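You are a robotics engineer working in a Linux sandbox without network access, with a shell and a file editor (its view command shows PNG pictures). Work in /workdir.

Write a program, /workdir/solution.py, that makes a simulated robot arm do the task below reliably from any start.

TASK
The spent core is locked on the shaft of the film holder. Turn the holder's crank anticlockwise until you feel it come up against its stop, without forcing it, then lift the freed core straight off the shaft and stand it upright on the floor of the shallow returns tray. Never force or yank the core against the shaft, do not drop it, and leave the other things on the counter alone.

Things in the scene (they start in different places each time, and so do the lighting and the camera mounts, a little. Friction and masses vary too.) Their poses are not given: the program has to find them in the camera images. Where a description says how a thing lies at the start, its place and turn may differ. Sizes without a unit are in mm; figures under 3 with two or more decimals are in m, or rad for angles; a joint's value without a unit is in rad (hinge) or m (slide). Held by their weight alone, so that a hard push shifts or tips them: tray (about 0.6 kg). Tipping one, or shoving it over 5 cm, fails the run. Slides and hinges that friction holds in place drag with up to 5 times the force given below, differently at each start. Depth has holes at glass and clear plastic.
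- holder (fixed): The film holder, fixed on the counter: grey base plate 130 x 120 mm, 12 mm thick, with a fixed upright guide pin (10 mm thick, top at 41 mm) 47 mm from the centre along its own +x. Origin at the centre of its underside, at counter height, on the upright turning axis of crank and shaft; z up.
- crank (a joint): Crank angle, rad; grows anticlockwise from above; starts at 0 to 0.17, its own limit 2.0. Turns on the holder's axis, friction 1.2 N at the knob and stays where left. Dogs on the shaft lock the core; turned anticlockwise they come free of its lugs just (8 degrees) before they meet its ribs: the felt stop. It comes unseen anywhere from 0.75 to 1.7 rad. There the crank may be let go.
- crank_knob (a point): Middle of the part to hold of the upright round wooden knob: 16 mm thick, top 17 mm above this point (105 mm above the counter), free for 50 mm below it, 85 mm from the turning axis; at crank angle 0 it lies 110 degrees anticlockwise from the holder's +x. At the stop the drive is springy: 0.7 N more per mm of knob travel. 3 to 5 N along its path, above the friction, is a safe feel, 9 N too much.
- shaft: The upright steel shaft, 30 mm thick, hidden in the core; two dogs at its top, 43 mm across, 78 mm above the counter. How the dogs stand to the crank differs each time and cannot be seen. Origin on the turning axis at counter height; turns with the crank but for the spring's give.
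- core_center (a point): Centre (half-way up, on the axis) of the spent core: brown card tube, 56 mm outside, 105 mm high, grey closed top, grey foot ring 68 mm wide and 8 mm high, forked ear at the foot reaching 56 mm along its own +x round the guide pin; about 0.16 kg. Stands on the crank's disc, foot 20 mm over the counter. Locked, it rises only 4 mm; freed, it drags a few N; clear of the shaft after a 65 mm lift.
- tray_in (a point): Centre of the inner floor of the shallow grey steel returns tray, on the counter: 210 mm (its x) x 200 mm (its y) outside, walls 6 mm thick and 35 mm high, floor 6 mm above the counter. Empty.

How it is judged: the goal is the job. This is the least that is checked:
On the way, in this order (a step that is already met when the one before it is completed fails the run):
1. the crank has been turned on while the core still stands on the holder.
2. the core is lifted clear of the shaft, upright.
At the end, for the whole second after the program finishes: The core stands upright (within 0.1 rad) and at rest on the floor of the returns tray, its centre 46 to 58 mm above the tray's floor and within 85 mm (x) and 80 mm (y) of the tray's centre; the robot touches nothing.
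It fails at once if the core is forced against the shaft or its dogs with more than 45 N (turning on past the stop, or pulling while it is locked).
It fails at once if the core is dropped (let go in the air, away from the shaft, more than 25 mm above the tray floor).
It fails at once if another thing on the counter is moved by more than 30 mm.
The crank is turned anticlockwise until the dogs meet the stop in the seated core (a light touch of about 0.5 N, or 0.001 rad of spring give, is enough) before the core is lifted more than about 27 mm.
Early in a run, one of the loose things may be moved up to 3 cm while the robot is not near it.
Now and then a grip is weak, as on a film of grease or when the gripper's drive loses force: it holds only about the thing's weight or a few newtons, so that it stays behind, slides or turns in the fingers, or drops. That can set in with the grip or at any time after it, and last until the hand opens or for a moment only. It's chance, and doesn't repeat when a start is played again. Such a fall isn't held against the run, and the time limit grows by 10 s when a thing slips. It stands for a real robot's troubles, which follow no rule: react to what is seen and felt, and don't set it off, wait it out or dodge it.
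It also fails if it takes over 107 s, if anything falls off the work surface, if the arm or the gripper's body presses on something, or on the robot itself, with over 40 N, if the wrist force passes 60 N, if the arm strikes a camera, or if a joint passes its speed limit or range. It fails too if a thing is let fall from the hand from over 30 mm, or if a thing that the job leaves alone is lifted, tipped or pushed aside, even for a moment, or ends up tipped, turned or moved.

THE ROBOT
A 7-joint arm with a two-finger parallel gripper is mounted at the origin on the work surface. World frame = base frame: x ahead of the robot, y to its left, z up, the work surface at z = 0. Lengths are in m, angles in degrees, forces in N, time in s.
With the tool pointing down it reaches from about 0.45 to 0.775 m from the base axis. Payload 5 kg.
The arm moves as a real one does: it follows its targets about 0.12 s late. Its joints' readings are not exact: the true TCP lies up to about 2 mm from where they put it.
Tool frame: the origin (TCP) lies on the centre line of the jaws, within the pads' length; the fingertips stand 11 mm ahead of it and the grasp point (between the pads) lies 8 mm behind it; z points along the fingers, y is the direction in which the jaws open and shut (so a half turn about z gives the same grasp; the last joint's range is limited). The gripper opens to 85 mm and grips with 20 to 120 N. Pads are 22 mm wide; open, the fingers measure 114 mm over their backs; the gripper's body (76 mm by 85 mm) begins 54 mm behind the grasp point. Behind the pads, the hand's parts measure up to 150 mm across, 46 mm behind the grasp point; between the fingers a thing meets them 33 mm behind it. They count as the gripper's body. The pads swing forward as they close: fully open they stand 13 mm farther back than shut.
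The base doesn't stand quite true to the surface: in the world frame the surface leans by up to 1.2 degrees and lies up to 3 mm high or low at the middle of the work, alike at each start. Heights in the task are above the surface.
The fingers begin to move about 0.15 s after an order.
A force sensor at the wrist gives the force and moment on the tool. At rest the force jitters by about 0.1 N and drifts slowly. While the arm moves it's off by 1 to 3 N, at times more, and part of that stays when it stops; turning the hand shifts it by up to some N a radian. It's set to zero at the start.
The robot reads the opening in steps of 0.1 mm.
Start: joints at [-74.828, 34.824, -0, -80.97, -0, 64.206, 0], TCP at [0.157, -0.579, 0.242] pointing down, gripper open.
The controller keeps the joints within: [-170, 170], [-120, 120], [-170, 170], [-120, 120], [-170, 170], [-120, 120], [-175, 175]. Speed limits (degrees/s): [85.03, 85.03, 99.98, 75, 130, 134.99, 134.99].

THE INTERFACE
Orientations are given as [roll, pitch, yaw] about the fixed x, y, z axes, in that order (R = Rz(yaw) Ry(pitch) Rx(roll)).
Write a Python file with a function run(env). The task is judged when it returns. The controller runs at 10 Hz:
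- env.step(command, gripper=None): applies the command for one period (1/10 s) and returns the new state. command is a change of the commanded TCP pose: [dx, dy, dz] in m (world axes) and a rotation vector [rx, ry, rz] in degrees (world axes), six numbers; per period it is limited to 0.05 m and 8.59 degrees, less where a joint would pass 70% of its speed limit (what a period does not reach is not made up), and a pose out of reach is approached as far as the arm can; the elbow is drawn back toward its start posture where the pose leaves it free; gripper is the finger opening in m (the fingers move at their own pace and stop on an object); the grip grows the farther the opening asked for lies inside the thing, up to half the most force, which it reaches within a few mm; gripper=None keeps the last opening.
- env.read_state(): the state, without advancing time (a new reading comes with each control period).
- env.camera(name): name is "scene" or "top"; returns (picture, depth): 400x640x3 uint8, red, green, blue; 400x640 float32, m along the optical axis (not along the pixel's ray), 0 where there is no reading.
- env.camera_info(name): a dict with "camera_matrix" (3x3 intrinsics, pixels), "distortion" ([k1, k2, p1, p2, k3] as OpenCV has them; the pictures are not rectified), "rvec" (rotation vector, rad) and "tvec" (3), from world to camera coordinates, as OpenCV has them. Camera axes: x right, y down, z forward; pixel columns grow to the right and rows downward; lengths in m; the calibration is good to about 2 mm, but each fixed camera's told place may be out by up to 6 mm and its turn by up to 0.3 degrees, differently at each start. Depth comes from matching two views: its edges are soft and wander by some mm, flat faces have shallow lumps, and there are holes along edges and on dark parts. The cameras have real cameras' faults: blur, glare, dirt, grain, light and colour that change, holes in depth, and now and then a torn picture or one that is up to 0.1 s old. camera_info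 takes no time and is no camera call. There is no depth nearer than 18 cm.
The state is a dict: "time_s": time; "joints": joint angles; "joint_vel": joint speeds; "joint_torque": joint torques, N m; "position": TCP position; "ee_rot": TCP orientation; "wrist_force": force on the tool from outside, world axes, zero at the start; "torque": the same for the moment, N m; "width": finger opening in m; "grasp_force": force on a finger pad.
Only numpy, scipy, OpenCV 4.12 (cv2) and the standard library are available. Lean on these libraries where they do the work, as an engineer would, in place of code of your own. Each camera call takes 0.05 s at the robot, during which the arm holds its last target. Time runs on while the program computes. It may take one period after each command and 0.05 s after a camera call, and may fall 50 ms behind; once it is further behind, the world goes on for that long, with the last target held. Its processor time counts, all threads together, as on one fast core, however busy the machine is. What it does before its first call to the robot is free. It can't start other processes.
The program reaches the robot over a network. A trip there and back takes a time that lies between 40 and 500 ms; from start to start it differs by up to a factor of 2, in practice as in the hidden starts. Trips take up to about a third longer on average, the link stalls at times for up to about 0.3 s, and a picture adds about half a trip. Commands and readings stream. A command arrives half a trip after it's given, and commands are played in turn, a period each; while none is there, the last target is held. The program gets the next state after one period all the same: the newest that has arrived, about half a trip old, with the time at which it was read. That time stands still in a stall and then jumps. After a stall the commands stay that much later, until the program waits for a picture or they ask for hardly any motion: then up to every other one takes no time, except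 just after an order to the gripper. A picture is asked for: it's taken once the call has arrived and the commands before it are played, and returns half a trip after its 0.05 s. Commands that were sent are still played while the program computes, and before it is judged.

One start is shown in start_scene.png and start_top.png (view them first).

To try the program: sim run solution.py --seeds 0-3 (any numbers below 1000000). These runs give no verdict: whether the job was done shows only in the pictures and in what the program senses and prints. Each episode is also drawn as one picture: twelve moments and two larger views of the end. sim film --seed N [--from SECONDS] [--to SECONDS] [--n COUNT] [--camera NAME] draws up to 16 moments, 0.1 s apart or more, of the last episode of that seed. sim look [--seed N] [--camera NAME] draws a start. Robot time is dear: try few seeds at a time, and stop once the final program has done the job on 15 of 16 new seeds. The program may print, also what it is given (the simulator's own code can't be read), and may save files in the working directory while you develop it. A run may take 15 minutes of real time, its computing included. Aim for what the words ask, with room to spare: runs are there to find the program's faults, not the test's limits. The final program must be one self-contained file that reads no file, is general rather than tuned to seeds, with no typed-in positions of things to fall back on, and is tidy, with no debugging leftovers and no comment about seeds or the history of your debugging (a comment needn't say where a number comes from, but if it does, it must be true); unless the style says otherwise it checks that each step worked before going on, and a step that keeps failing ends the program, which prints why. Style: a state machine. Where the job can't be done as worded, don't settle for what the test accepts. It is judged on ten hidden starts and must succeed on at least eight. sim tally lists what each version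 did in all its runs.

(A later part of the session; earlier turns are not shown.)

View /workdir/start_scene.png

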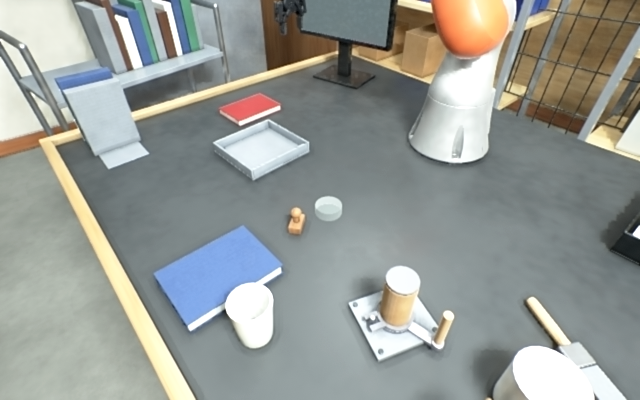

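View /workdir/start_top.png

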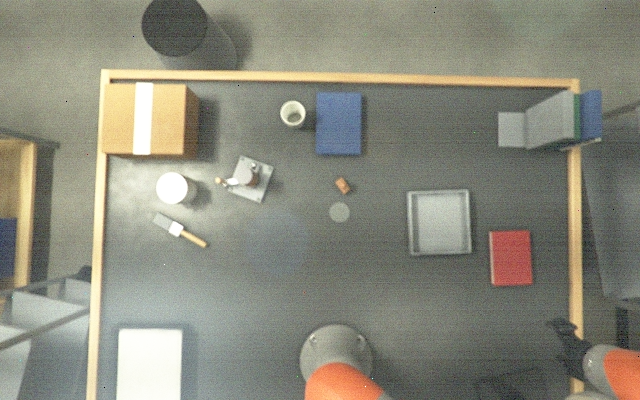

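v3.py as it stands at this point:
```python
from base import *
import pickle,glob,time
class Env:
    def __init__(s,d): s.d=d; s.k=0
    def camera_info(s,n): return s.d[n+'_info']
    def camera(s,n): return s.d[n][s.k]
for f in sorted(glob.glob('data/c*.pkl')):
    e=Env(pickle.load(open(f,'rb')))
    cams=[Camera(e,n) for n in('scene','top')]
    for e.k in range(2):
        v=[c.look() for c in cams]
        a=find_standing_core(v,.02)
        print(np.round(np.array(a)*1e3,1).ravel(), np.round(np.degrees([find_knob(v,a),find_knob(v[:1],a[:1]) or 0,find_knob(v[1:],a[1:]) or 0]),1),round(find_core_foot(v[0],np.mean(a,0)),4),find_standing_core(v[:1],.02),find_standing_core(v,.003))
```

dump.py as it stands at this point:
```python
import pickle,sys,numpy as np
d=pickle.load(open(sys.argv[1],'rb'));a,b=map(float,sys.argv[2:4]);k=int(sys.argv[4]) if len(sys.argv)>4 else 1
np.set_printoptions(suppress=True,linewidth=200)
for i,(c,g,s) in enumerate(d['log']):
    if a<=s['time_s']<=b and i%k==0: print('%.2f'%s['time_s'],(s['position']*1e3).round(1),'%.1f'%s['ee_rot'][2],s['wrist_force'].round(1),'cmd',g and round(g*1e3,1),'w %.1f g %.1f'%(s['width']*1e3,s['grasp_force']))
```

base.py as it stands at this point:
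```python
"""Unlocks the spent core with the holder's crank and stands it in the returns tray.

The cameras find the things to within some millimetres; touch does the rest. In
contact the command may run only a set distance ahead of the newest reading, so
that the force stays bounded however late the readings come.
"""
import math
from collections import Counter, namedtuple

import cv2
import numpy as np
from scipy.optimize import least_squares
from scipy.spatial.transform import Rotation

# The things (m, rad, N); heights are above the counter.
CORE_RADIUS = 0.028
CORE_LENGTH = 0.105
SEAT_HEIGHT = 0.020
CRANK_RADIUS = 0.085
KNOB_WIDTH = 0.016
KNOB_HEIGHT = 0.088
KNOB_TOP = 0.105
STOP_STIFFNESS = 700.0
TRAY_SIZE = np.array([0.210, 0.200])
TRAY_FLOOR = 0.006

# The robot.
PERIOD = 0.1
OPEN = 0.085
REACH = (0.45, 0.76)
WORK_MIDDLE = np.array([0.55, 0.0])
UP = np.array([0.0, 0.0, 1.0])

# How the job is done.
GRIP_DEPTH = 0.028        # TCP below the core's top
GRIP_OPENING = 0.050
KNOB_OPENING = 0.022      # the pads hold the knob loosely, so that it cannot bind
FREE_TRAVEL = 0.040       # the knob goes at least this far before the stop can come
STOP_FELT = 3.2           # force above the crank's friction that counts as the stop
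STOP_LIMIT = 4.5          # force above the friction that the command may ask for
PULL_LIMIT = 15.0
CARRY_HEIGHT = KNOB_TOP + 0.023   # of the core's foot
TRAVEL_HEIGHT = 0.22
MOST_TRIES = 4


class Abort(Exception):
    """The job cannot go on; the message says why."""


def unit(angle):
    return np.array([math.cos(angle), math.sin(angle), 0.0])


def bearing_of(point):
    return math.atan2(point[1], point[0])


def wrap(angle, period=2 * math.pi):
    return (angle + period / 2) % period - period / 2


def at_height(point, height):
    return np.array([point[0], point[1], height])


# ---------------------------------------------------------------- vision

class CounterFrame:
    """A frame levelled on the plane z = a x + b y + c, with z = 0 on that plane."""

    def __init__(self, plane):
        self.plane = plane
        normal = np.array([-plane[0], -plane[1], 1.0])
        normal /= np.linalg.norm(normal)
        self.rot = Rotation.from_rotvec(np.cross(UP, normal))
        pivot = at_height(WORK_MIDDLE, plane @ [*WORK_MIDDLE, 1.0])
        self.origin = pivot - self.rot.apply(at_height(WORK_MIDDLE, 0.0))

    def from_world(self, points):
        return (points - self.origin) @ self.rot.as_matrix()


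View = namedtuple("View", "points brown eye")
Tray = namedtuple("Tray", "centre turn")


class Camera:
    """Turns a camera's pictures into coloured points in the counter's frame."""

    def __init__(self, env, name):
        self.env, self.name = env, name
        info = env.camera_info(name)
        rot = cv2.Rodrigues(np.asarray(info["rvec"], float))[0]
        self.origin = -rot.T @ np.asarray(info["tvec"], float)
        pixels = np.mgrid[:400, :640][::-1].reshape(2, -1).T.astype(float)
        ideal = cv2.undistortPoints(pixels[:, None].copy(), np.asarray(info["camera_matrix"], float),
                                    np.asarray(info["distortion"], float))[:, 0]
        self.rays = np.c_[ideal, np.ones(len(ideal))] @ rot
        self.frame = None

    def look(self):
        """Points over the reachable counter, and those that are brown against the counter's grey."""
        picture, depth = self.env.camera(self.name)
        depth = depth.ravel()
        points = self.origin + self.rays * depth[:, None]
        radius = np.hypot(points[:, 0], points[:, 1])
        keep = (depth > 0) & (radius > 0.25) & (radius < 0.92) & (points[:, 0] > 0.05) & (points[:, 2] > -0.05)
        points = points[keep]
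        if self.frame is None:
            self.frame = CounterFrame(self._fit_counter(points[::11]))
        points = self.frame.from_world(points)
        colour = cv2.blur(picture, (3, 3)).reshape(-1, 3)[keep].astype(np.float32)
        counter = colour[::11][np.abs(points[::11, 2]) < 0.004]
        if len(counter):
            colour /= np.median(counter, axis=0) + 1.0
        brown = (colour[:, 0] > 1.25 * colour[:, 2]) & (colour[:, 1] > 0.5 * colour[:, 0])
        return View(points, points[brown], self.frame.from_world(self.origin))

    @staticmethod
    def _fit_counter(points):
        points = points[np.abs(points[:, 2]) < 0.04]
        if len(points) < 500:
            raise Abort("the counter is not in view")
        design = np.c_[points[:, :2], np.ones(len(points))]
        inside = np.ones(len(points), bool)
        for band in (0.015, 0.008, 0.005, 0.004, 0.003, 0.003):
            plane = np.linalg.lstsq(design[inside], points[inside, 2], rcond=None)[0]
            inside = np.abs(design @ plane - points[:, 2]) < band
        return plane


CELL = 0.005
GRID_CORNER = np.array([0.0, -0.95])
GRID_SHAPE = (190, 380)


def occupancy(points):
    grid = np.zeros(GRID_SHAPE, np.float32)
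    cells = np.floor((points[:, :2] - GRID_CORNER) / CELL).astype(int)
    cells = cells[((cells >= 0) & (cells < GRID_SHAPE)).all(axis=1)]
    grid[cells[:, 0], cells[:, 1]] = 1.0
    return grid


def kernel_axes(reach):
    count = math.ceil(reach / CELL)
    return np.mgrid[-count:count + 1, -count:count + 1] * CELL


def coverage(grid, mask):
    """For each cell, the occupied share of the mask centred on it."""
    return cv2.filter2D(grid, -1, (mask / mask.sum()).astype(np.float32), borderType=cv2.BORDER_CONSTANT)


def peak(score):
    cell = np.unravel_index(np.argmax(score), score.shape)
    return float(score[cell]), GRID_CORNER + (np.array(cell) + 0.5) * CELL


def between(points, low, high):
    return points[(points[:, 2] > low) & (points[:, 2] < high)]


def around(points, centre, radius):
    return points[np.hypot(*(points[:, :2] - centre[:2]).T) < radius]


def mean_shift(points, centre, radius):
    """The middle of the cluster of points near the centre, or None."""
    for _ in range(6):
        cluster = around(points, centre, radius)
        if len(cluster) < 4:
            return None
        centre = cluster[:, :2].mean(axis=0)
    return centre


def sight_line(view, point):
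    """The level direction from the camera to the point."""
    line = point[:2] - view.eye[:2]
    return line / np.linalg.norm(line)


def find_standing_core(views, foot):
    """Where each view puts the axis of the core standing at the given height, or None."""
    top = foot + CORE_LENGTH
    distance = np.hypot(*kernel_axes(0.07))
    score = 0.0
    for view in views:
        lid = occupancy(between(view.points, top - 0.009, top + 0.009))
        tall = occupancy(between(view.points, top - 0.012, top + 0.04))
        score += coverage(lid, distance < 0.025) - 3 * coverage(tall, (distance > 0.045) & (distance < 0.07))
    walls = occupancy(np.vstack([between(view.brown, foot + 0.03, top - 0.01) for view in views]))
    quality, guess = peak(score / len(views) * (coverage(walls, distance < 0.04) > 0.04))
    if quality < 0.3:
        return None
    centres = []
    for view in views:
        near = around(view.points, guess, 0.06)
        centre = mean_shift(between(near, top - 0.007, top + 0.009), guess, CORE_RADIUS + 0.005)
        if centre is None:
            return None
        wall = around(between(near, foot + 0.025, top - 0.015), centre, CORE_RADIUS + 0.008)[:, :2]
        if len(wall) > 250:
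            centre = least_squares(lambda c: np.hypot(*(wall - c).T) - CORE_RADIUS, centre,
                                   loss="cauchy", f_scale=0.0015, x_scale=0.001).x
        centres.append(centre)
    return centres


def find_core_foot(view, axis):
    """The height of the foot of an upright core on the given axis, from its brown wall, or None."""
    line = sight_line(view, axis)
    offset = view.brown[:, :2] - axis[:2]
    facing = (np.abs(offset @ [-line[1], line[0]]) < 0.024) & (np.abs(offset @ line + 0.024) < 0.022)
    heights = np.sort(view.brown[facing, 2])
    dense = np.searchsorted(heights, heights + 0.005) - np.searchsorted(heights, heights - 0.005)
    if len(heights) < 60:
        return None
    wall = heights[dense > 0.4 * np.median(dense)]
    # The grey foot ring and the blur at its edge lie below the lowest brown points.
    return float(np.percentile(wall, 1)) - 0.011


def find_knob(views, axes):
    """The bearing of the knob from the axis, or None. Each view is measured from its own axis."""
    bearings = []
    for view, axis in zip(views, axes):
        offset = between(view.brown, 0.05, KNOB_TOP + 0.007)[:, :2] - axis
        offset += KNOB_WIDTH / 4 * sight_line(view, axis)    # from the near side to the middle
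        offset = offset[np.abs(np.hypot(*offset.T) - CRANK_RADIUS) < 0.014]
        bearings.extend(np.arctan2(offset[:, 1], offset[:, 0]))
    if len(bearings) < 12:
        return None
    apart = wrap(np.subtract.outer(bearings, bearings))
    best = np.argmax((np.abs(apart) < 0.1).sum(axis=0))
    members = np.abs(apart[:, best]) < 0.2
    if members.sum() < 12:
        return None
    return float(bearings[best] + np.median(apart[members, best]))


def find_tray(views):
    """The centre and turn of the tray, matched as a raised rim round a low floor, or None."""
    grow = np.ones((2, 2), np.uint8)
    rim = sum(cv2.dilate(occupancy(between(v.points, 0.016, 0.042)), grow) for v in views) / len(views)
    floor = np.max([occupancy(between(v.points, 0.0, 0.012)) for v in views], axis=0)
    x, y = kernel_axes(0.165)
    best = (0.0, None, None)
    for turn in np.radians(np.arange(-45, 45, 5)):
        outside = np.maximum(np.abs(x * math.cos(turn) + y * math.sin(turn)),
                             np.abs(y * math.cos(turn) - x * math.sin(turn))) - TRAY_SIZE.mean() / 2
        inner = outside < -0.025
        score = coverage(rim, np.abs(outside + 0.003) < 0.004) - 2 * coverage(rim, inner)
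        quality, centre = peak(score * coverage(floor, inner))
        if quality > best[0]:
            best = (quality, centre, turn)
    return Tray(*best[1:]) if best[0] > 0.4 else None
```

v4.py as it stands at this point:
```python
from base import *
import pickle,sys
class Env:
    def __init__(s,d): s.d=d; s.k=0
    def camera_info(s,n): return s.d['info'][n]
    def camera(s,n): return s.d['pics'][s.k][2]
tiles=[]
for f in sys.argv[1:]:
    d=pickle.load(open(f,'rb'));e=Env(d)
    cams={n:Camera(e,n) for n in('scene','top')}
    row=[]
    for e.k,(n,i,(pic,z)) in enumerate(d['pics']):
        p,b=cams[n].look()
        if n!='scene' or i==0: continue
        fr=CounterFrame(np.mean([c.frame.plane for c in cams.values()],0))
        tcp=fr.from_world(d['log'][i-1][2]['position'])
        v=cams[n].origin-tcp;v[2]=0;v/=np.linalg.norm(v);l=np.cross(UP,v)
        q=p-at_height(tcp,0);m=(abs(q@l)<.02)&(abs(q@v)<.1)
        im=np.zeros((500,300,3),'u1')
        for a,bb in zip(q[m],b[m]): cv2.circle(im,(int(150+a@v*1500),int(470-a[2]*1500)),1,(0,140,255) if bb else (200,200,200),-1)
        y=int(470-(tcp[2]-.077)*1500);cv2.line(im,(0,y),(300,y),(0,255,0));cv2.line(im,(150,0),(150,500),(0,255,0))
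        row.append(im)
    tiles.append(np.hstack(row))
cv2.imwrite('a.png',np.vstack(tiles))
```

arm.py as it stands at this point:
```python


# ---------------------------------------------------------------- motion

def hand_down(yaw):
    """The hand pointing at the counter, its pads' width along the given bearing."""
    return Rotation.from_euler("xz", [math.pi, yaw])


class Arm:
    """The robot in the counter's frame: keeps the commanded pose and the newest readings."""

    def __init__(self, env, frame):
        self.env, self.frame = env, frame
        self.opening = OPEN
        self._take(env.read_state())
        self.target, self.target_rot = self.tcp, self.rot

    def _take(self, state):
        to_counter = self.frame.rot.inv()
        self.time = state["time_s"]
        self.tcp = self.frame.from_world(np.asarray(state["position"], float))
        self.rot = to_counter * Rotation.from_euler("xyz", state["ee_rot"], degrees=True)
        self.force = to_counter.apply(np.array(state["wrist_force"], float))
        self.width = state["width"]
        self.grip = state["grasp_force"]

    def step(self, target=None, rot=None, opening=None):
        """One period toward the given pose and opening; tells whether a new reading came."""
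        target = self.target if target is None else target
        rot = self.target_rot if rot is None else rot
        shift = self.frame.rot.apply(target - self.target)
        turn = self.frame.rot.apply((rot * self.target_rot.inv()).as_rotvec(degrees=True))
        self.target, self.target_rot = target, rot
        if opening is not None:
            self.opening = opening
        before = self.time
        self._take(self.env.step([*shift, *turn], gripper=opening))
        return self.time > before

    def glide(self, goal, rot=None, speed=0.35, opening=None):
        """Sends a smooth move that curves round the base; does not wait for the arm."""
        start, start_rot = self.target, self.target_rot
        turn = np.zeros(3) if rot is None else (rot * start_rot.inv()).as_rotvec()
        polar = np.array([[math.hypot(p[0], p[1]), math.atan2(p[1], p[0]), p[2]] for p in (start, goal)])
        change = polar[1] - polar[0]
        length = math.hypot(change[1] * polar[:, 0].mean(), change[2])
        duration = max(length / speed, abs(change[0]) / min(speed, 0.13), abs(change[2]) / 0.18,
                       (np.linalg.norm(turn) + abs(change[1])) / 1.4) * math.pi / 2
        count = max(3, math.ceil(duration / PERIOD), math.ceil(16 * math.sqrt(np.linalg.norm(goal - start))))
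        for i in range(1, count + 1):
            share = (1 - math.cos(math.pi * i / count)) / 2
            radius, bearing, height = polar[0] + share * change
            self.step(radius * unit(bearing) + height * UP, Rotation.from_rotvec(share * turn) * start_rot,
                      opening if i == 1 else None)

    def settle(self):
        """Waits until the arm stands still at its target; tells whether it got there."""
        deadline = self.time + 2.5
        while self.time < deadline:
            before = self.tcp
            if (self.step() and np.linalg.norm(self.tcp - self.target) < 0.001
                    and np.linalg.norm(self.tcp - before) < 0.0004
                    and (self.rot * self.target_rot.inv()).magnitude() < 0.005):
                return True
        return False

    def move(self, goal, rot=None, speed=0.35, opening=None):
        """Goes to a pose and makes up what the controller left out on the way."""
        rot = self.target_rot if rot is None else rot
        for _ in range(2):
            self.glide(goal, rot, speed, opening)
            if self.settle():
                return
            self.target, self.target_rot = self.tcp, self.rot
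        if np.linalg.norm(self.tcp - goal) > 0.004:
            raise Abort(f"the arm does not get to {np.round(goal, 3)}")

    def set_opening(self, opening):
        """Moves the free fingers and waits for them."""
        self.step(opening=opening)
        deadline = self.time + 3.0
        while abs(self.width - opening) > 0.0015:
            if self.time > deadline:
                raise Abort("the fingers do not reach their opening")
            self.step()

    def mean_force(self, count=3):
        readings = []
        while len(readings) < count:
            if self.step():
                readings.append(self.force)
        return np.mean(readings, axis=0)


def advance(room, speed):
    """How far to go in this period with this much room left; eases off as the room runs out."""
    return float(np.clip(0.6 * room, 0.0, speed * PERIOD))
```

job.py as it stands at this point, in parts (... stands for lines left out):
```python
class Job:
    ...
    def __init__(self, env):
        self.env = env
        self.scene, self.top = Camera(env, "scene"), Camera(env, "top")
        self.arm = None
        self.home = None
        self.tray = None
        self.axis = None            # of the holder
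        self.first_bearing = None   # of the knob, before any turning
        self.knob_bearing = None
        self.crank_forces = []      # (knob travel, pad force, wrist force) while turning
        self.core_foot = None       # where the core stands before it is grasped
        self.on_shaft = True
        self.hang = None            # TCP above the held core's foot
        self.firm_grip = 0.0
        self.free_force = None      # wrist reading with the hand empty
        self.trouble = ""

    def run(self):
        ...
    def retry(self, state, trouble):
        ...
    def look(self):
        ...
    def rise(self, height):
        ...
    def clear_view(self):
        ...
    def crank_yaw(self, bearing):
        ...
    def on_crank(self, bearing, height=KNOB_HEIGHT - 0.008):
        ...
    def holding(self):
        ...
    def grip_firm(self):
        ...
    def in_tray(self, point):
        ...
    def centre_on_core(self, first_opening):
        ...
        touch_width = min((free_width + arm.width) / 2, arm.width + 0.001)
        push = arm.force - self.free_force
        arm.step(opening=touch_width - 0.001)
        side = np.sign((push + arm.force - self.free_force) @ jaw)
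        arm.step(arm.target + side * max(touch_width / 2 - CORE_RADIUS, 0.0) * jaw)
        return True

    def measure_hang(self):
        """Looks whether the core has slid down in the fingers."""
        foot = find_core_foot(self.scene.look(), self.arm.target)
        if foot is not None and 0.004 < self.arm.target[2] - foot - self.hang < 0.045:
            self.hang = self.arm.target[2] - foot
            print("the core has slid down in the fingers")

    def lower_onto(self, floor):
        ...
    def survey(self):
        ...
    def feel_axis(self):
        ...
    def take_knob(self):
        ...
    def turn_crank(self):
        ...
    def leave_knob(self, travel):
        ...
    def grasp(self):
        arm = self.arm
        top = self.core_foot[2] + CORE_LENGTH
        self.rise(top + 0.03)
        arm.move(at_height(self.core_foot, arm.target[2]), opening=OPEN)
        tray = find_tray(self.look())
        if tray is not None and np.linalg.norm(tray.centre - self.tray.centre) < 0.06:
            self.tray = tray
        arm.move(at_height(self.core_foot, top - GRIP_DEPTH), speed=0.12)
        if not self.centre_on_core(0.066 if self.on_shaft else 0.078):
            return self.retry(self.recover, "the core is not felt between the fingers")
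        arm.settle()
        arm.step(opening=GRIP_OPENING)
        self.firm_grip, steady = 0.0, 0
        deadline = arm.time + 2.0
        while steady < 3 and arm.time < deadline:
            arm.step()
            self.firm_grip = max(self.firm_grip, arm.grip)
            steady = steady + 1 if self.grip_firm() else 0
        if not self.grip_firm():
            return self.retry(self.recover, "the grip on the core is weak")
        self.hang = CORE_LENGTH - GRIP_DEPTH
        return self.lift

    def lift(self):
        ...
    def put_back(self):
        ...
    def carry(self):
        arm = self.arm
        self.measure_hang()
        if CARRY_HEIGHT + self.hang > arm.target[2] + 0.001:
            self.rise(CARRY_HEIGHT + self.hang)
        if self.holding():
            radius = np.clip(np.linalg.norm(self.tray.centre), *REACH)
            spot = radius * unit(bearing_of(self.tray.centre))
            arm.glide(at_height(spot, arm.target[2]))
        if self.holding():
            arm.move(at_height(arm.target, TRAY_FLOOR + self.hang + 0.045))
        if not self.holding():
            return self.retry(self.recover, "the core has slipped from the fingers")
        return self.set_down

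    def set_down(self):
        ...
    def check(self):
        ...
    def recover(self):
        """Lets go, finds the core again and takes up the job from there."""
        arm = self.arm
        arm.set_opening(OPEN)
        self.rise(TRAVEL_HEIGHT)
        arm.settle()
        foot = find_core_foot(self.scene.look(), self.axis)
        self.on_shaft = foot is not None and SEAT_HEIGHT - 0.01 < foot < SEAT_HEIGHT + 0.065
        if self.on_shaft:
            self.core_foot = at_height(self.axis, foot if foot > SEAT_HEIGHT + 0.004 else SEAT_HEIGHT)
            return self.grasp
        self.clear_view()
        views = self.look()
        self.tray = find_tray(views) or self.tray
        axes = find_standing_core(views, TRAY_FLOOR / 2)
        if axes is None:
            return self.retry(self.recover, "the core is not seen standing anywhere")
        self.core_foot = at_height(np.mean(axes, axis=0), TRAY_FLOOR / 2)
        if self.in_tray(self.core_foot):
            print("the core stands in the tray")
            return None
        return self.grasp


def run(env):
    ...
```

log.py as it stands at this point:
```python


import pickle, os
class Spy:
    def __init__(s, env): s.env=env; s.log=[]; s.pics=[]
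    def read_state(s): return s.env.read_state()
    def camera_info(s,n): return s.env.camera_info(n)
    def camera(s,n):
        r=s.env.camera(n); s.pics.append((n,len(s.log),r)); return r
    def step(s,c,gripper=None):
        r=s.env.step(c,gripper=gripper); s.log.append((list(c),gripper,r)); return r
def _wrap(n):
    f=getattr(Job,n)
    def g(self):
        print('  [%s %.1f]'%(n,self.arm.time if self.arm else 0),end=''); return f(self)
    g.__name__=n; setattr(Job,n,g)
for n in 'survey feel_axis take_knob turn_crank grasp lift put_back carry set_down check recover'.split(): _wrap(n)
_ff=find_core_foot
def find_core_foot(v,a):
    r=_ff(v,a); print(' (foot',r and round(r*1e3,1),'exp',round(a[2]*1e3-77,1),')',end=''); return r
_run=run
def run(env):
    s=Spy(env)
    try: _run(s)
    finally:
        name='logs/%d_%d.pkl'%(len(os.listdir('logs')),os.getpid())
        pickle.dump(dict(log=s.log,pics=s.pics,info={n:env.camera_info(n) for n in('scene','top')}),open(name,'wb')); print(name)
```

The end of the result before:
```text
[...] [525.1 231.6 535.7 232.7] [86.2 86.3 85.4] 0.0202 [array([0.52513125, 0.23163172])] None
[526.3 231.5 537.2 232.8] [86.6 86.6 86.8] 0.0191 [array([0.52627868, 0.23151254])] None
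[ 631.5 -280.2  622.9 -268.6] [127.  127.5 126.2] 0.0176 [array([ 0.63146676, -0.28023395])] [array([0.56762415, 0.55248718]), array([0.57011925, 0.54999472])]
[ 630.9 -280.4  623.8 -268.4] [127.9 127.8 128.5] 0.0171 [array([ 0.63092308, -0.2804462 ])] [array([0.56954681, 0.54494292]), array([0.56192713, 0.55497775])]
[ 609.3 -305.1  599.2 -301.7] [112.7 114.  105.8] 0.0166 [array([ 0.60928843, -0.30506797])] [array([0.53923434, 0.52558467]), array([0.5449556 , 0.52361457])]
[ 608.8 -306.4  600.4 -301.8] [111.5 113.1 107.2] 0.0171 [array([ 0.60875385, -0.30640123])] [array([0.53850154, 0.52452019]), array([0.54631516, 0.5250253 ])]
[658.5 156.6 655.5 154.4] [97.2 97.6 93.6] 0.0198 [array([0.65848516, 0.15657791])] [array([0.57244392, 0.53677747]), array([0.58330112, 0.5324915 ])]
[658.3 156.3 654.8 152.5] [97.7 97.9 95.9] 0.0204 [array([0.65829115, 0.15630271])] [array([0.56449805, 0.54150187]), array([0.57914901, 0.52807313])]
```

```bash
cd /workdir; python3 - <<'E'
s=open('base.py').read()
s=s.replace("(distance > 0.045) & (distance < 0.07)","(distance > 0.038) & (distance < 0.055)").replace("kernel_axes(0.07)","kernel_axes(0.055)").replace("- 0.011\n","- 0.009\n")
s=s.replace('''        if len(counter):
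            colour /= np.median(counter, axis=0) + 1.0
        brown = (colour[:, 0] > 1.25 * colour[:, 2]) & (colour[:, 1] > 0.5 * colour[:, 0])
''','''        grey = np.median(counter, axis=0) + 1.0 if len(counter) else np.ones(3)
        red, green, blue = colour.T
        brown = (red > max(1.25 * grey[0] / grey[2], 1.15) * blue) & (green > 0.5 * red)
''')
open('base.py','w').write(s)
E
python3 v3.py; cat base.py arm.py job.py log.py > t.py; sim run t.py --seeds 10-15 | grep -v drawn
```

```text
[ 629.3 -332.1  626.1 -332.2] [121.1 121.4 120. ] 0.0198 [array([ 0.62930668, -0.33212195])] [array([0.58511126, 0.57567699]), array([0.58690258, 0.58439193])]
[ 628.6 -330.7  626.1 -332.2] [120.1 120.3 119.6] 0.0196 [array([ 0.62859106, -0.33069736])] [array([0.57875381, 0.58035285]), array([0.59109411, 0.56993351])]
[593.7 178.9 597.8 176.6] [97.8 98.2 95. ] 0.0212 [array([0.59367717, 0.17888505])] None
[593.8 179.6 598.  175.1] [98.3 98.3  0. ] 0.0216 [array([0.59379356, 0.17964132])] None
[525.1 231.6 535.7 232.7] [85.9 85.9 85.4] 0.0227 [array([0.52513125, 0.23163172])] None
[526.3 231.5 537.2 232.8] [86.6 86.6 86.8] 0.0224 [array([0.52627868, 0.23151254])] None
[ 631.5 -280.2  622.9 -268.6] [127.  127.5 126.2] 0.0223 [array([ 0.63146676, -0.28023395])] None
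[ 630.9 -280.4  623.8 -268.4] [127.9 127.8 128.5] 0.0213 [array([ 0.63092308, -0.2804462 ])] None
[ 609.3 -305.1  599.2 -301.7] [112.7 114.  105.8] 0.0186 [array([ 0.60928843, -0.30506797])] None
[ 608.8 -306.4  600.4 -301.8] [111.5 113.1 107.2] 0.0191 [array([ 0.60875388, -0.30640123])] None
[658.5 156.6 655.5 154.4] [97.  97.5 93.6] 0.0219 [array([0.65848516, 0.15657791])] None
[658.3 156.3 654.8 152.5] [97.5 97.9 95.9] 0.0243 [array([0.65829115, 0.15630271])] None
seed 10: ran (57.01 s, 0.66 s of it while the program computed)
  peaks (forces smoothed over 0.04 s; joint_speed as a share of its limit): {'wrist_N': 18.6, 'joint_speed': 0.48}
  printed:
      [survey 0.0]  [feel_axis 0.5]  [take_knob 19.1]  [turn_crank 22.7]stop felt after 0.93 rad
      [grasp 31.9]  [lift 38.4]  [carry 44.9] (foot 129.1 exp 128.0 )  [set_down 48.9] (foot 48.9 exp 51.0 )  [check 55.4]the core stands in the tray
    logs/6_10636.pkl
seed 11: ran (61.51 s, 0.38 s of it while the program computed)
  peaks (forces smoothed over 0.04 s; joint_speed as a share of its limit): {'wrist_N': 24.51, 'joint_speed': 0.48}
  printed:
      [survey 0.0]  [feel_axis 0.6]  [take_knob 16.1]  [turn_crank 19.8]stop felt after 1.60 rad
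      [grasp 33.8]  [lift 40.9]  [carry 48.6] (foot 128.2 exp 128.0 )  [set_down 52.1] (foot 48.0 exp 51.0 )  [check 59.8]the core stands in the tray
    logs/7_10631.pkl
seed 12: ran (55.6 s, 0.42 s of it while the program computed)
  peaks (forces smoothed over 0.04 s; joint_speed as a share of its limit): {'wrist_N': 16.59, 'joint_speed': 0.47}
  printed:
      [survey 0.0]  [feel_axis 0.5]  [take_knob 14.4]  [turn_crank 17.9]stop felt after 1.36 rad
      [grasp 29.1]  [lift 35.9]  [carry 43.0] (foot 128.2 exp 128.0 )  [set_down 46.8] (foot 460.7 exp 51.0 )  [check 54.0]the core stands in the tray
    logs/4_10633.pkl
seed 13: ran (55.82 s, 0.46 s of it while the program computed)
  peaks (forces smoothed over 0.04 s; joint_speed as a share of its limit): {'wrist_N': 24.05, 'joint_speed': 0.48}
  printed:
      [survey 0.0]  [feel_axis 0.5]  [take_knob 15.3]  [turn_crank 19.0]stop felt after 0.98 rad
      [grasp 30.0]  [lift 37.0]  [carry 43.7] (foot 127.2 exp 128.0 )  [set_down 47.1] (foot 459.4 exp 51.0 )  [check 54.1]the core stands in the tray
    logs/5_10632.pkl
seed 14: ran (60.16 s, 0.33 s of it while the program computed)
  peaks (forces smoothed over 0.04 s; joint_speed as a share of its limit): {'wrist_N': 17.29, 'joint_speed': 0.49}
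  printed:
      [survey 0.0]  [feel_axis 0.5]  [take_knob 15.3]  [turn_crank 19.7]stop felt after 1.23 rad
      [grasp 32.3]  [lift 39.2]  [carry 46.7] (foot 127.6 exp 128.0 )  [set_down 50.6] (foot 53.5 exp 51.0 )  [check 58.4]the core stands in the tray
    logs/9_11991.pkl
seed 15: ran (56.03 s, 0.55 s of it while the program computed)
  peaks (forces smoothed over 0.04 s; joint_speed as a share of its limit): {'wrist_N': 22.05, 'joint_speed': 0.51}
  printed:
      [survey 0.0]  [feel_axis 0.6]  [take_knob 14.7]  [turn_crank 18.7]stop felt after 0.91 rad
      [grasp 28.0]  [lift 35.2]  [carry 42.7] (foot 129.9 exp 128.0 )  [set_down 46.1] (foot 76.1 exp 51.0 )  [check 54.3]the core stands in the tray
    logs/8_12045.pkl
6 run
```

```bash
cd /workdir; sed -i 's/p,b=cams\[n\].look()/V=cams[n].look();p=np.vstack([V.points,V.brown]);b=np.arange(len(p))>=len(V.points)/' v4.py; python3 v4.py logs/4_10633.pkl logs/8_12045.pkl logs/5_10632.pkl; python3 dump.py logs/6_10636.pkl 0 19 4
```

View /workdir/a.png

```text
0.88 [ 157.  -579.1  242.3] -74.8 [ 0.1  0.1 -0.1] cmd 85.0 w 85.4 g 0.0
1.28 [ 160.6 -577.9  242.1] -74.5 [-0.2 -0.1 -0.1] cmd None w 85.0 g 0.0
1.68 [ 193.9 -565.5  239.6] -71.5 [-1.1 -0.8  0.3] cmd None w 85.0 g 0.0
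2.08 [ 259.6 -534.2  234.5] -65.2 [ 0.1  0.7 -1.3] cmd None w 85.0 g 0.0
2.48 [ 343.5 -477.9  227.2] -56.4 [ 1.  -1.   1.3] cmd None w 85.0 g 0.0
2.88 [ 433.5 -388.   217.5] -45.3 [-0.1 -0.3  0.6] cmd None w 85.0 g 0.0
3.28 [ 505.6 -273.2  206.5] -33.2 [-0.7  0.2 -0.1] cmd None w 85.0 g 0.0
3.68 [ 548.8 -145.1  195. ] -21.1 [ 0.5 -0.8  1.9] cmd None w 85.0 g 0.0
4.08 [560.9 -21.7 183.9] -9.7 [ 0.3  1.5 -0.3] cmd None w 85.0 g 0.0
4.47 [550.7  77.3 174.8] -0.6 [-0.5 -1.7 -0. ] cmd None w 85.0 g 0.0
4.80 [534.4 141.  168.5] 5.5 [ 0.2 -0.2  0.3] cmd None w 85.0 g 0.0
5.26 [518.4 184.7 164.1] 9.9 [ 0.  -0.7 -0.1] cmd None w 85.0 g 0.0
5.67 [512.4 198.7 161.5] 11.3 [-0.  -0.1  0.8] cmd None w 85.0 g 0.0
6.08 [512.7 198.7 129.1] 11.3 [-0.6  0.   0.5] cmd None w 85.0 g 0.0
6.46 [512.9 198.3  96.9] 11.3 [-0.1 -0.5  0. ] cmd None w 85.0 g 0.0
6.88 [513.  198.3  94.6] 11.3 [ 0.2 -0.4  0.1] cmd None w 85.0 g 0.0
7.28 [513.  198.3  94.6] 11.3 [ 0.1 -0.5  0.2] cmd 78.0 w 85.0 g 0.0
7.68 [513.  198.3  94.6] 11.3 [ 0.2 -0.5  0.2] cmd 76.4 w 78.0 g 0.0
8.07 [513.  198.3  94.6] 11.3 [ 0.2 -0.5  0.1] cmd 73.8 w 76.9 g 0.0
8.48 [513.  198.3  94.6] 11.3 [ 0.2 -0.5  0.2] cmd 71.2 w 73.9 g 0.0
8.86 [513.  198.3  94.6] 11.3 [ 0.2 -0.5  0.2] cmd 68.7 w 71.8 g 0.0
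9.28 [513.  198.3  94.6] 11.3 [ 0.2 -0.5  0.2] cmd 66.1 w 68.7 g 0.0
9.68 [513.  198.3  94.6] 11.3 [ 0.3 -0.5  0.1] cmd 63.6 w 66.2 g 0.0
10.07 [513.  198.3  94.6] 11.3 [ 0.1 -0.5  0.2] cmd 61.1 w 63.8 g 0.0
10.47 [513.  198.3  94.6] 11.3 [ 0.1 -0.5  0.2] cmd 58.3 w 61.3 g 0.0
10.88 [513.  198.3  94.6] 11.3 [ 0.1 -0.5  0.2] cmd 55.9 w 58.5 g 0.0
11.28 [513.  198.3  94.6] 11.3 [-1.2 -0.1  8.6] cmd 85.0 w 56.3 g 9.9
11.68 [512.8 199.3  94.6] 11.3 [-0.1 -0.5  0.2] cmd None w 58.7 g 0.0
12.07 [512.8 199.4  94.6] 3.0 [ 0.5  0.5 -0.4] cmd None w 85.0 g 0.0
12.47 [512.7 199.3  94.5] -21.7 [-0.9  0.1 -0.2] cmd None w 85.0 g 0.0
12.88 [512.7 199.4  94.5] -52.7 [ 0.9 -0.4  0. ] cmd None w 85.0 g 0.0
13.28 [512.8 199.4  94.6] -74.1 [ 0.3 -0.1 -0.3] cmd None w 85.0 g 0.0
13.68 [512.8 199.4  94.6] -78.7 [-0.1  0.1  0.2] cmd None w 85.0 g 0.0
14.08 [512.8 199.4  94.6] -78.7 [-0.  -0.   0.2] cmd 78.0 w 85.0 g 0.0
14.47 [512.8 199.4  94.6] -78.7 [ 0.1 -0.   0.3] cmd 77.2 w 78.0 g 0.0
14.88 [512.8 199.4  94.6] -78.7 [0.1 0.1 0.1] cmd 74.3 w 77.7 g 0.0
15.28 [512.8 199.4  94.6] -78.7 [0.1 0.  0.1] cmd 71.9 w 74.5 g 0.0
15.68 [512.8 199.4  94.6] -78.7 [-0.1  0.   0.1] cmd 69.5 w 72.1 g 0.0
16.07 [512.8 199.4  94.6] -78.7 [-0.1  0.   0.1] cmd 66.8 w 69.7 g 0.0
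16.46 [512.8 199.4  94.6] -78.7 [-0.1  0.  -0.1] cmd 64.3 w 67.3 g 0.0
16.88 [512.8 199.4  94.6] -78.7 [-0.1 -0.   0.1] cmd 61.7 w 64.4 g 0.0
17.27 [512.8 199.4  94.6] -78.7 [-0.1  0.1  0. ] cmd 59.3 w 62.3 g 0.0
17.68 [512.8 199.4  94.6] -78.7 [-0.1 -0.1  0. ] cmd 56.6 w 59.5 g 0.0
18.07 [512.8 199.4  94.6] -78.7 [-0.1 -0.1 -0. ] cmd 55.1 w 56.8 g 0.0
18.48 [512.8 199.4  94.8] -78.7 [-2.1 -0.8  9.8] cmd 85.0 w 55.7 g 32.1
18.88 [512.8 199.4  94.8] -78.7 [ 1.2  0.4 -0.7] cmd None w 56.3 g 11.7
```

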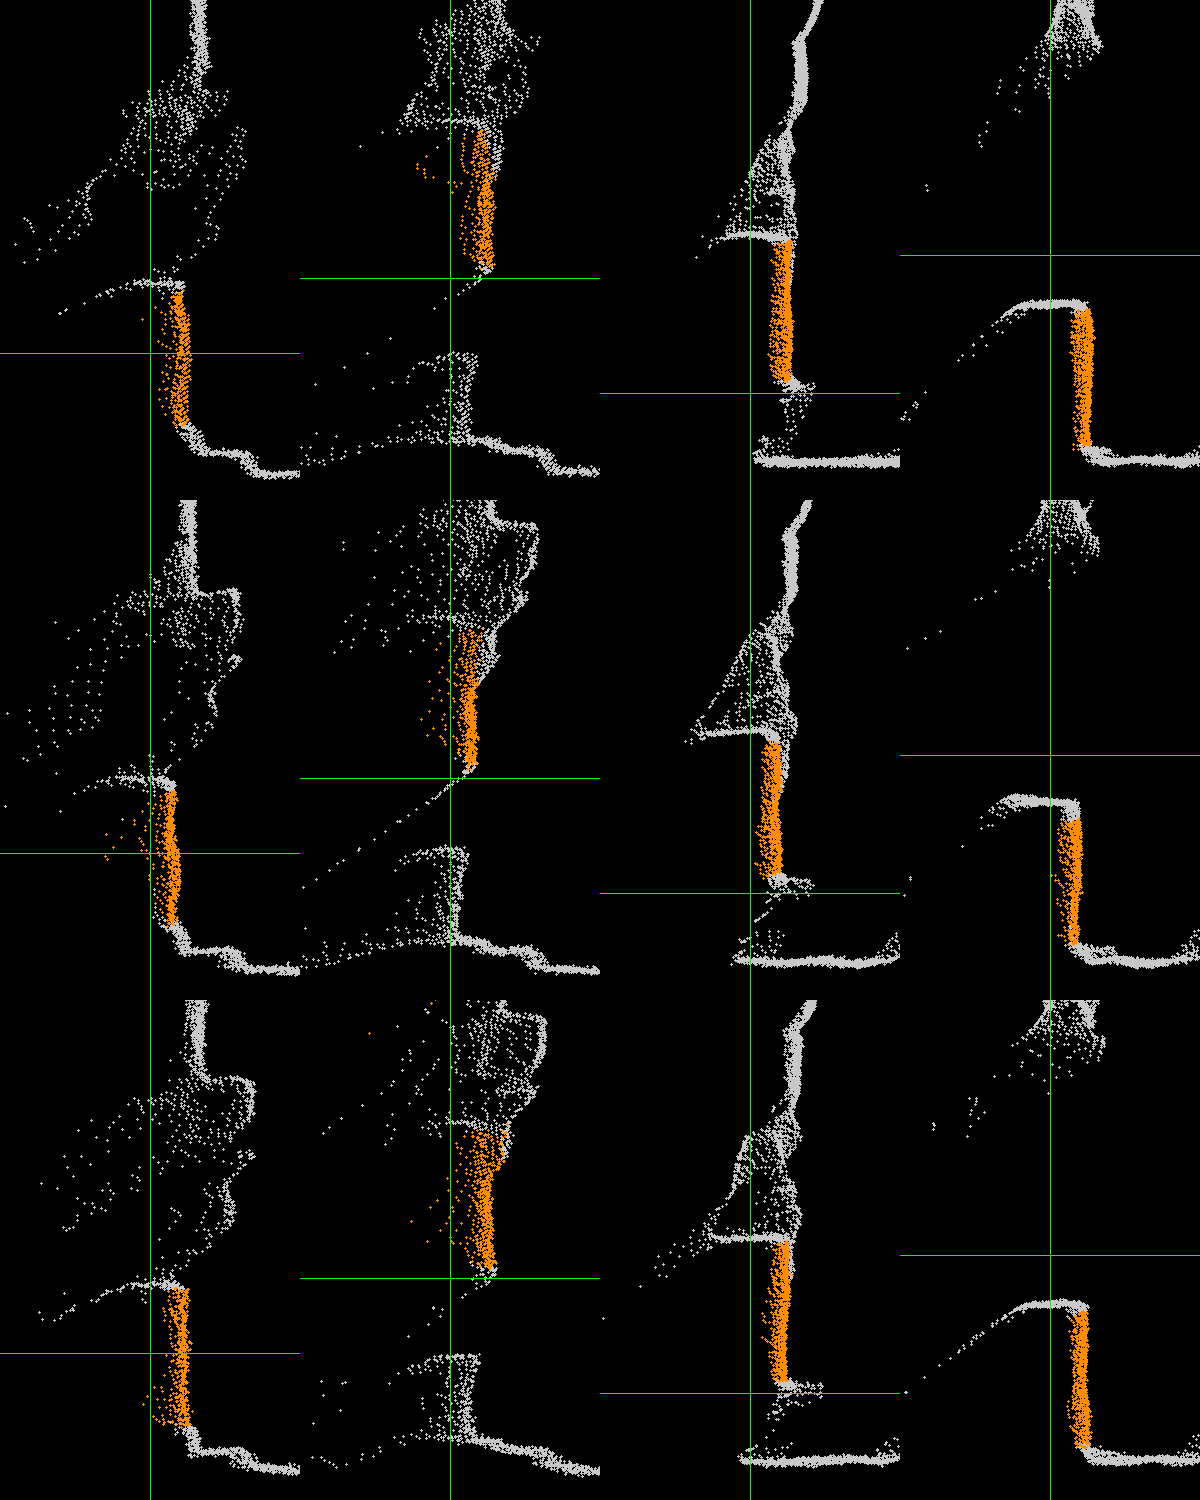

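```bash
cd /workdir; python3 - <<'E'
s=open('base.py').read()
s=s.replace('''    offset = view.brown[:, :2] - axis[:2]
    facing = (np.abs(offset @ [-line[1], line[0]]) < 0.024) & (np.abs(offset @ line + 0.024) < 0.022)
    heights = np.sort(view.brown[facing, 2])
    dense = np.searchsorted(heights, heights + 0.005) - np.searchsorted(heights, heights - 0.005)
    if len(heights) < 60:
        return None
''','''    brown = between(view.brown, 0.0, CARRY_HEIGHT + CORE_LENGTH)
    offset = brown[:, :2] - axis[:2]
    facing = (np.abs(offset @ [-line[1], line[0]]) < 0.024) & (np.abs(offset @ line + 0.021) < 0.023)
    heights = np.sort(brown[facing, 2])
    if len(heights) < 60:
        return None
    dense = np.searchsorted(heights, heights + 0.005) - np.searchsorted(heights, heights - 0.005)
''')
s=s.replace('''def find_knob(''','''def find_lying_core(views):
    """The middle of the fallen core's brown wall and the direction from its foot to its top, or None."""
    wall = np.max([occupancy(between(view.brown, 0.035, 0.08)) for view in views], axis=0)
    tall = occupancy(between(views[-1].points, 0.095, 0.3))
    x, y = kernel_axes(0.055)
    best = (0.0, None, None)
    for turn in np.radians(np.arange(0, 180, 10)):
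        body = ((np.abs(x * math.cos(turn) + y * math.sin(turn)) < 0.047)
                & (np.abs(y * math.cos(turn) - x * math.sin(turn)) < 0.024))
        quality, centre = peak(coverage(wall, body) - 5 * coverage(tall, body))
        if quality > best[0]:
            best = (quality, centre, turn)
    quality, guess, turn = best
    if quality < 0.6:
        return None

    def direction(p):
        return unit(p[2]) * math.cos(p[3]) + UP * math.sin(p[3])

    def anchor(p):
        return at_height(guess, p[1]) + p[0] * unit(turn + math.pi / 2)

    def misfit(p, points):
        return np.linalg.norm(np.cross(points - anchor(p), direction(p)), axis=1) - CORE_RADIUS

    middles, directions = [], []
    for view in views:
        points = around(between(view.brown, 0.025, 0.09), guess, 0.065)
        if len(points) < 80:
            continue
        fit = least_squares(misfit, [0.0, 0.033, turn, 0.0], args=(points,), loss="cauchy", f_scale=0.002,
                            x_scale=[0.001, 0.001, 0.03, 0.03])
        along = (points[np.abs(fit.fun) < 0.005] - anchor(fit.x)) @ direction(fit.x)
        if len(along) < 60:
            continue
        ends = np.percentile(along, [2, 98])
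        if abs(ends[1] - ends[0] - 0.092) < 0.018:
            middles.append(anchor(fit.x) + ends.mean() * direction(fit.x))
            directions.append(direction(fit.x))
    if not middles:
        return None
    axis = np.mean(directions, axis=0)
    axis /= np.linalg.norm(axis)
    # The foot ring props its end up, so the axis runs downhill to the top.
    return np.mean(middles, axis=0), -axis if axis[2] > 0 else axis


def find_knob(''')
s=s.replace("WORK_MIDDLE =","SHOULDER_HEIGHT, UPPER_ARM, FOREARM, WRIST_TO_TCP = 0.36, 0.42, 0.40, 0.288\nWORK_MIDDLE =",1)
open('base.py','w').write(s)

s=open('arm.py').read()
s=s.replace('''class Arm:''','''def wrist_angles(position, rot):
    """The last three joints in degrees with the elbow upright, or None if the pose is out of reach."""
    wrist = position - rot.apply([0.0, 0.0, WRIST_TO_TCP]) - SHOULDER_HEIGHT * UP
    span = np.linalg.norm(wrist)
    if not 0.425 < span < 0.80:
        return None
    slope = math.acos(wrist[2] / span) + math.acos((span ** 2 + FOREARM ** 2 - UPPER_ARM ** 2) / (2 * span * FOREARM))
    forearm = Rotation.from_euler("ZY", [bearing_of(wrist), slope])
    return (forearm.inv() * rot * Rotation.from_euler("z", math.pi)).as_euler("ZYZ", degrees=True)


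def pose_between(start, goal, share):
    """A pose on the way from start to goal; the way curves round the base."""
    radius, bearing, height = (1 - share) * polar(start[0]) + share * polar(goal[0])
    turn = (goal[1] * start[1].inv()).as_rotvec()
    return radius * unit(bearing) + height * UP, Rotation.from_rotvec(share * turn) * start[1]


def wrist_travel(start, goal):
    """How far the wrist joints turn on the way, in degrees; infinite if the arm cannot follow it."""
    angles = [wrist_angles(*pose_between(start, goal, share)) for share in np.linspace(0, 1, 9)]
    if any(a is None or not 15 < a[1] < 115 or np.abs(a).max() > 162 for a in angles):
        return math.inf
    steps = np.abs(np.diff(angles, axis=0))
    return steps.sum() if steps.max() < 45 else math.inf


class Arm:''')
a=s.index("        start, start_rot = self.target"); b=s.index("    def settle")
s=s[:a]+'''        start, rot = (self.target, self.target_rot), self.target_rot if rot is None else rot
        outward, swing, upward = np.abs(polar(goal) - polar(self.target))
        turn = (rot * self.target_rot.inv()).magnitude()
        duration = max(math.hypot(swing * polar(goal)[0], upward) / speed, outward / min(speed, 0.13),
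                       upward / 0.18, (turn + swing) / (4 * speed)) * math.pi / 2
        count = max(3, math.ceil(duration / PERIOD), math.ceil(16 * math.sqrt(np.linalg.norm(goal - self.target))))
        for i in range(1, count + 1):
            share = (1 - math.cos(math.pi * i / count)) / 2
            self.step(*pose_between(start, (goal, rot), share), opening if i == 1 else None)

'''+s[b:]
s=s.replace('''def hand_down''','''def polar(point):
    return np.array([math.hypot(point[0], point[1]), bearing_of(point), point[2]])


def hand_down''',1)
open('arm.py','w').write(s)

s=open('job.py').read()
a=s.index("        if not self.centre_on_core(0.066"); b=s.index("        self.hang = CORE_LENGTH - GRIP_DEPTH\n")
s=s[:a]+'''        if not self.close_on_core(0.066 if self.on_shaft else 0.078):
            return self.retry(self.recover, "no firm grip on the core")
'''+s[b:]
s=s.replace('''    def measure_hang(''','''    def close_on_core(self, first_opening):
        """Centres the jaws on the core and grips it; tells whether the grip is firm."""
        arm = self.arm
        if not self.centre_on_core(first_opening):
            return False
        arm.settle()
        arm.step(opening=GRIP_OPENING)
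        self.firm_grip, steady = 0.0, 0
        deadline = arm.time + 2.0
        while steady < 3 and arm.time < deadline:
            arm.step()
            self.firm_grip = max(self.firm_grip, arm.grip)
            steady = steady + 1 if self.grip_firm() else 0
        return self.grip_firm()

    def tray_spot(self):
        return np.clip(np.linalg.norm(self.tray.centre), *REACH) * unit(bearing_of(self.tray.centre))

    def plan_righting(self, spot, toward_top):
        """A slanted grip on the lying core, and the hand's turn that holds it upright over the tray."""
        jaw = np.cross(toward_top, UP)
        jaw /= np.linalg.norm(jaw)
        upright = Rotation.from_rotvec(jaw * math.acos(toward_top[2]))
        here = self.arm.target, self.arm.target_rot
        over_core, over_tray = at_height(spot, TRAVEL_HEIGHT), at_height(self.tray_spot(), TRAVEL_HEIGHT)
        for slant in np.radians([45, 35, 25]):
            fingers = Rotation.from_rotvec(-jaw * slant).apply(-UP)
            plans = []
            for side in (jaw, -jaw):
                grip = Rotation.from_matrix(np.c_[np.cross(side, fingers), side, fingers])
                way = wrist_travel(here, (over_core, grip)) + wrist_travel((over_core, grip), (spot, grip))
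                if way == math.inf:
                    continue
                for yaw in np.radians(np.arange(-150, 181, 30)):
                    end = Rotation.from_euler("z", yaw) * upright * grip
                    onward = (wrist_travel((over_core, grip), (over_tray, end))
                              + wrist_travel((over_tray, end), (at_height(over_tray, 0.085), end)))
                    if onward < math.inf:
                        plans.append((way + onward, grip, end))
            if plans:
                return min(plans, key=lambda plan: plan[0])[1:]
        return None

    def measure_hang(''')
s=s.replace('''            radius = np.clip(np.linalg.norm(self.tray.centre), *REACH)
            spot = radius * unit(bearing_of(self.tray.centre))
            arm.glide(at_height(spot, arm.target[2]))''','''            arm.glide(at_height(self.tray_spot(), arm.target[2]))''')
a=s.index("        axes = find_standing_core(views, TRAY_FLOOR / 2)"); b=s.index("def run(env)")
s=s[:a]+'''        lying = find_lying_core(views)
        if lying is not None:
            self.fallen = *lying, views[-1]
            return self.stand_up
        axes = find_standing_core(views, TRAY_FLOOR / 2)
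        if axes is None:
            return self.retry(self.recover, "the core is not seen standing or lying anywhere")
        self.core_foot = at_height(np.mean(axes, axis=0), TRAY_FLOOR / 2)
        return self.check if self.in_tray(self.core_foot) else self.grasp

    def stand_up(self):
        """Grips the fallen core aslant near its top and turns it upright on the way to the tray."""
        arm = self.arm
        middle, toward_top, overhead = self.fallen
        spot = middle + 0.028 * toward_top
        jaw = unit(bearing_of(toward_top) + math.pi / 2)
        offset = between(overhead.points, spot[2] - 0.008, 0.3) - spot
        beside = np.abs(offset @ jaw)
        if ((np.abs(offset @ toward_top) < 0.02) & (beside > 0.044) & (beside < 0.06)).sum() > 20:
            raise Abort("the fallen core lies too close to something for the fingers")
        plan = self.plan_righting(spot, toward_top)
        if plan is None:
            raise Abort("the fallen core lies where the arm cannot stand it up")
        grip, end = plan
        arm.move(at_height(spot, TRAVEL_HEIGHT), grip, speed=0.3)
        arm.move(spot + grip.apply([0.0, 0.0, 0.002]), speed=0.12)
        if not self.close_on_core(0.078):
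            return self.retry(self.recover, "no firm grip on the fallen core")
        self.hang = CORE_LENGTH - 0.018
        self.rise(TRAVEL_HEIGHT)
        arm.move(at_height(self.tray_spot(), TRAVEL_HEIGHT), end, speed=0.25)
        return self.carry


'''+s[b:]
s=s.replace("        self.on_shaft = True\n","        self.on_shaft = True\n        self.fallen = None          # a lying core's middle and direction, and the view from above\n")
open('job.py','w').write(s)
s=open('log.py').read().replace("check recover'","check recover stand_up'")
s=s.replace("_run=run","""_fl=find_lying_core
def find_lying_core(v):
    r=_fl(v); print(' (lying',r,')',end=''); return r
_run=run""")
open('log.py','w').write(s)
E
cat > inj_drop.py <<'E'

_carry=Job.carry
def carry(self):
    if not hasattr(self,'dropped'):
        self.dropped=True
        arm=self.arm; st=arm.step; n=[0]
        k=int(np.random.default_rng().integers(6,20)); print(' DROP at',k,end='')
        def step(t=None,r=None,o=None,opening=None):
            n[0]+=1; o=opening if o is None else o
            if n[0]==k: o=0.075
            return st(t,r,o)
        arm.step=step
    return _carry(self)
Job.carry=carry
E
cat base.py arm.py > m.py; python3 - <<'E'
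from m import *
import pickle
d=pickle.load(open('logs/6_10636.pkl','rb'))
for c,g,s in d['log'][::90]: print(s['joints'].round(1), wrist_angles(s['position'],Rotation.from_euler('xyz',s['ee_rot'],degrees=True)).round(1))
g=Rotation.from_rotvec(-np.cross([1,0,0],UP)*.7).apply(-UP); print(g)
E
```

```text
[-74.8  34.8  -0.  -81.    0.   64.2   0. ] [ 0.  64.2  0. ]
[ 20.   41.1   2.2 -96.1  -3.2  42.4  12.6] [-1.1 42.3 11. ]
[ 23.7  41.1  -2.9 -96.1   1.7  42.4  99. ] [ -1.1  42.3 101.2]
[  25.3   38.8    5.1 -105.1   -6.8   36.    64.2] [-1.4 35.8 59.8]
[ 21.9  41.   -0.4 -96.3  -0.7  42.3  51.6] [-1.1 42.2 51.9]
[-11.3  40.3  -2.7 -77.3   1.5  61.7  15.6] [-0.4 61.6 16.8]
[-0.64421769  0.         -0.76484219]
```

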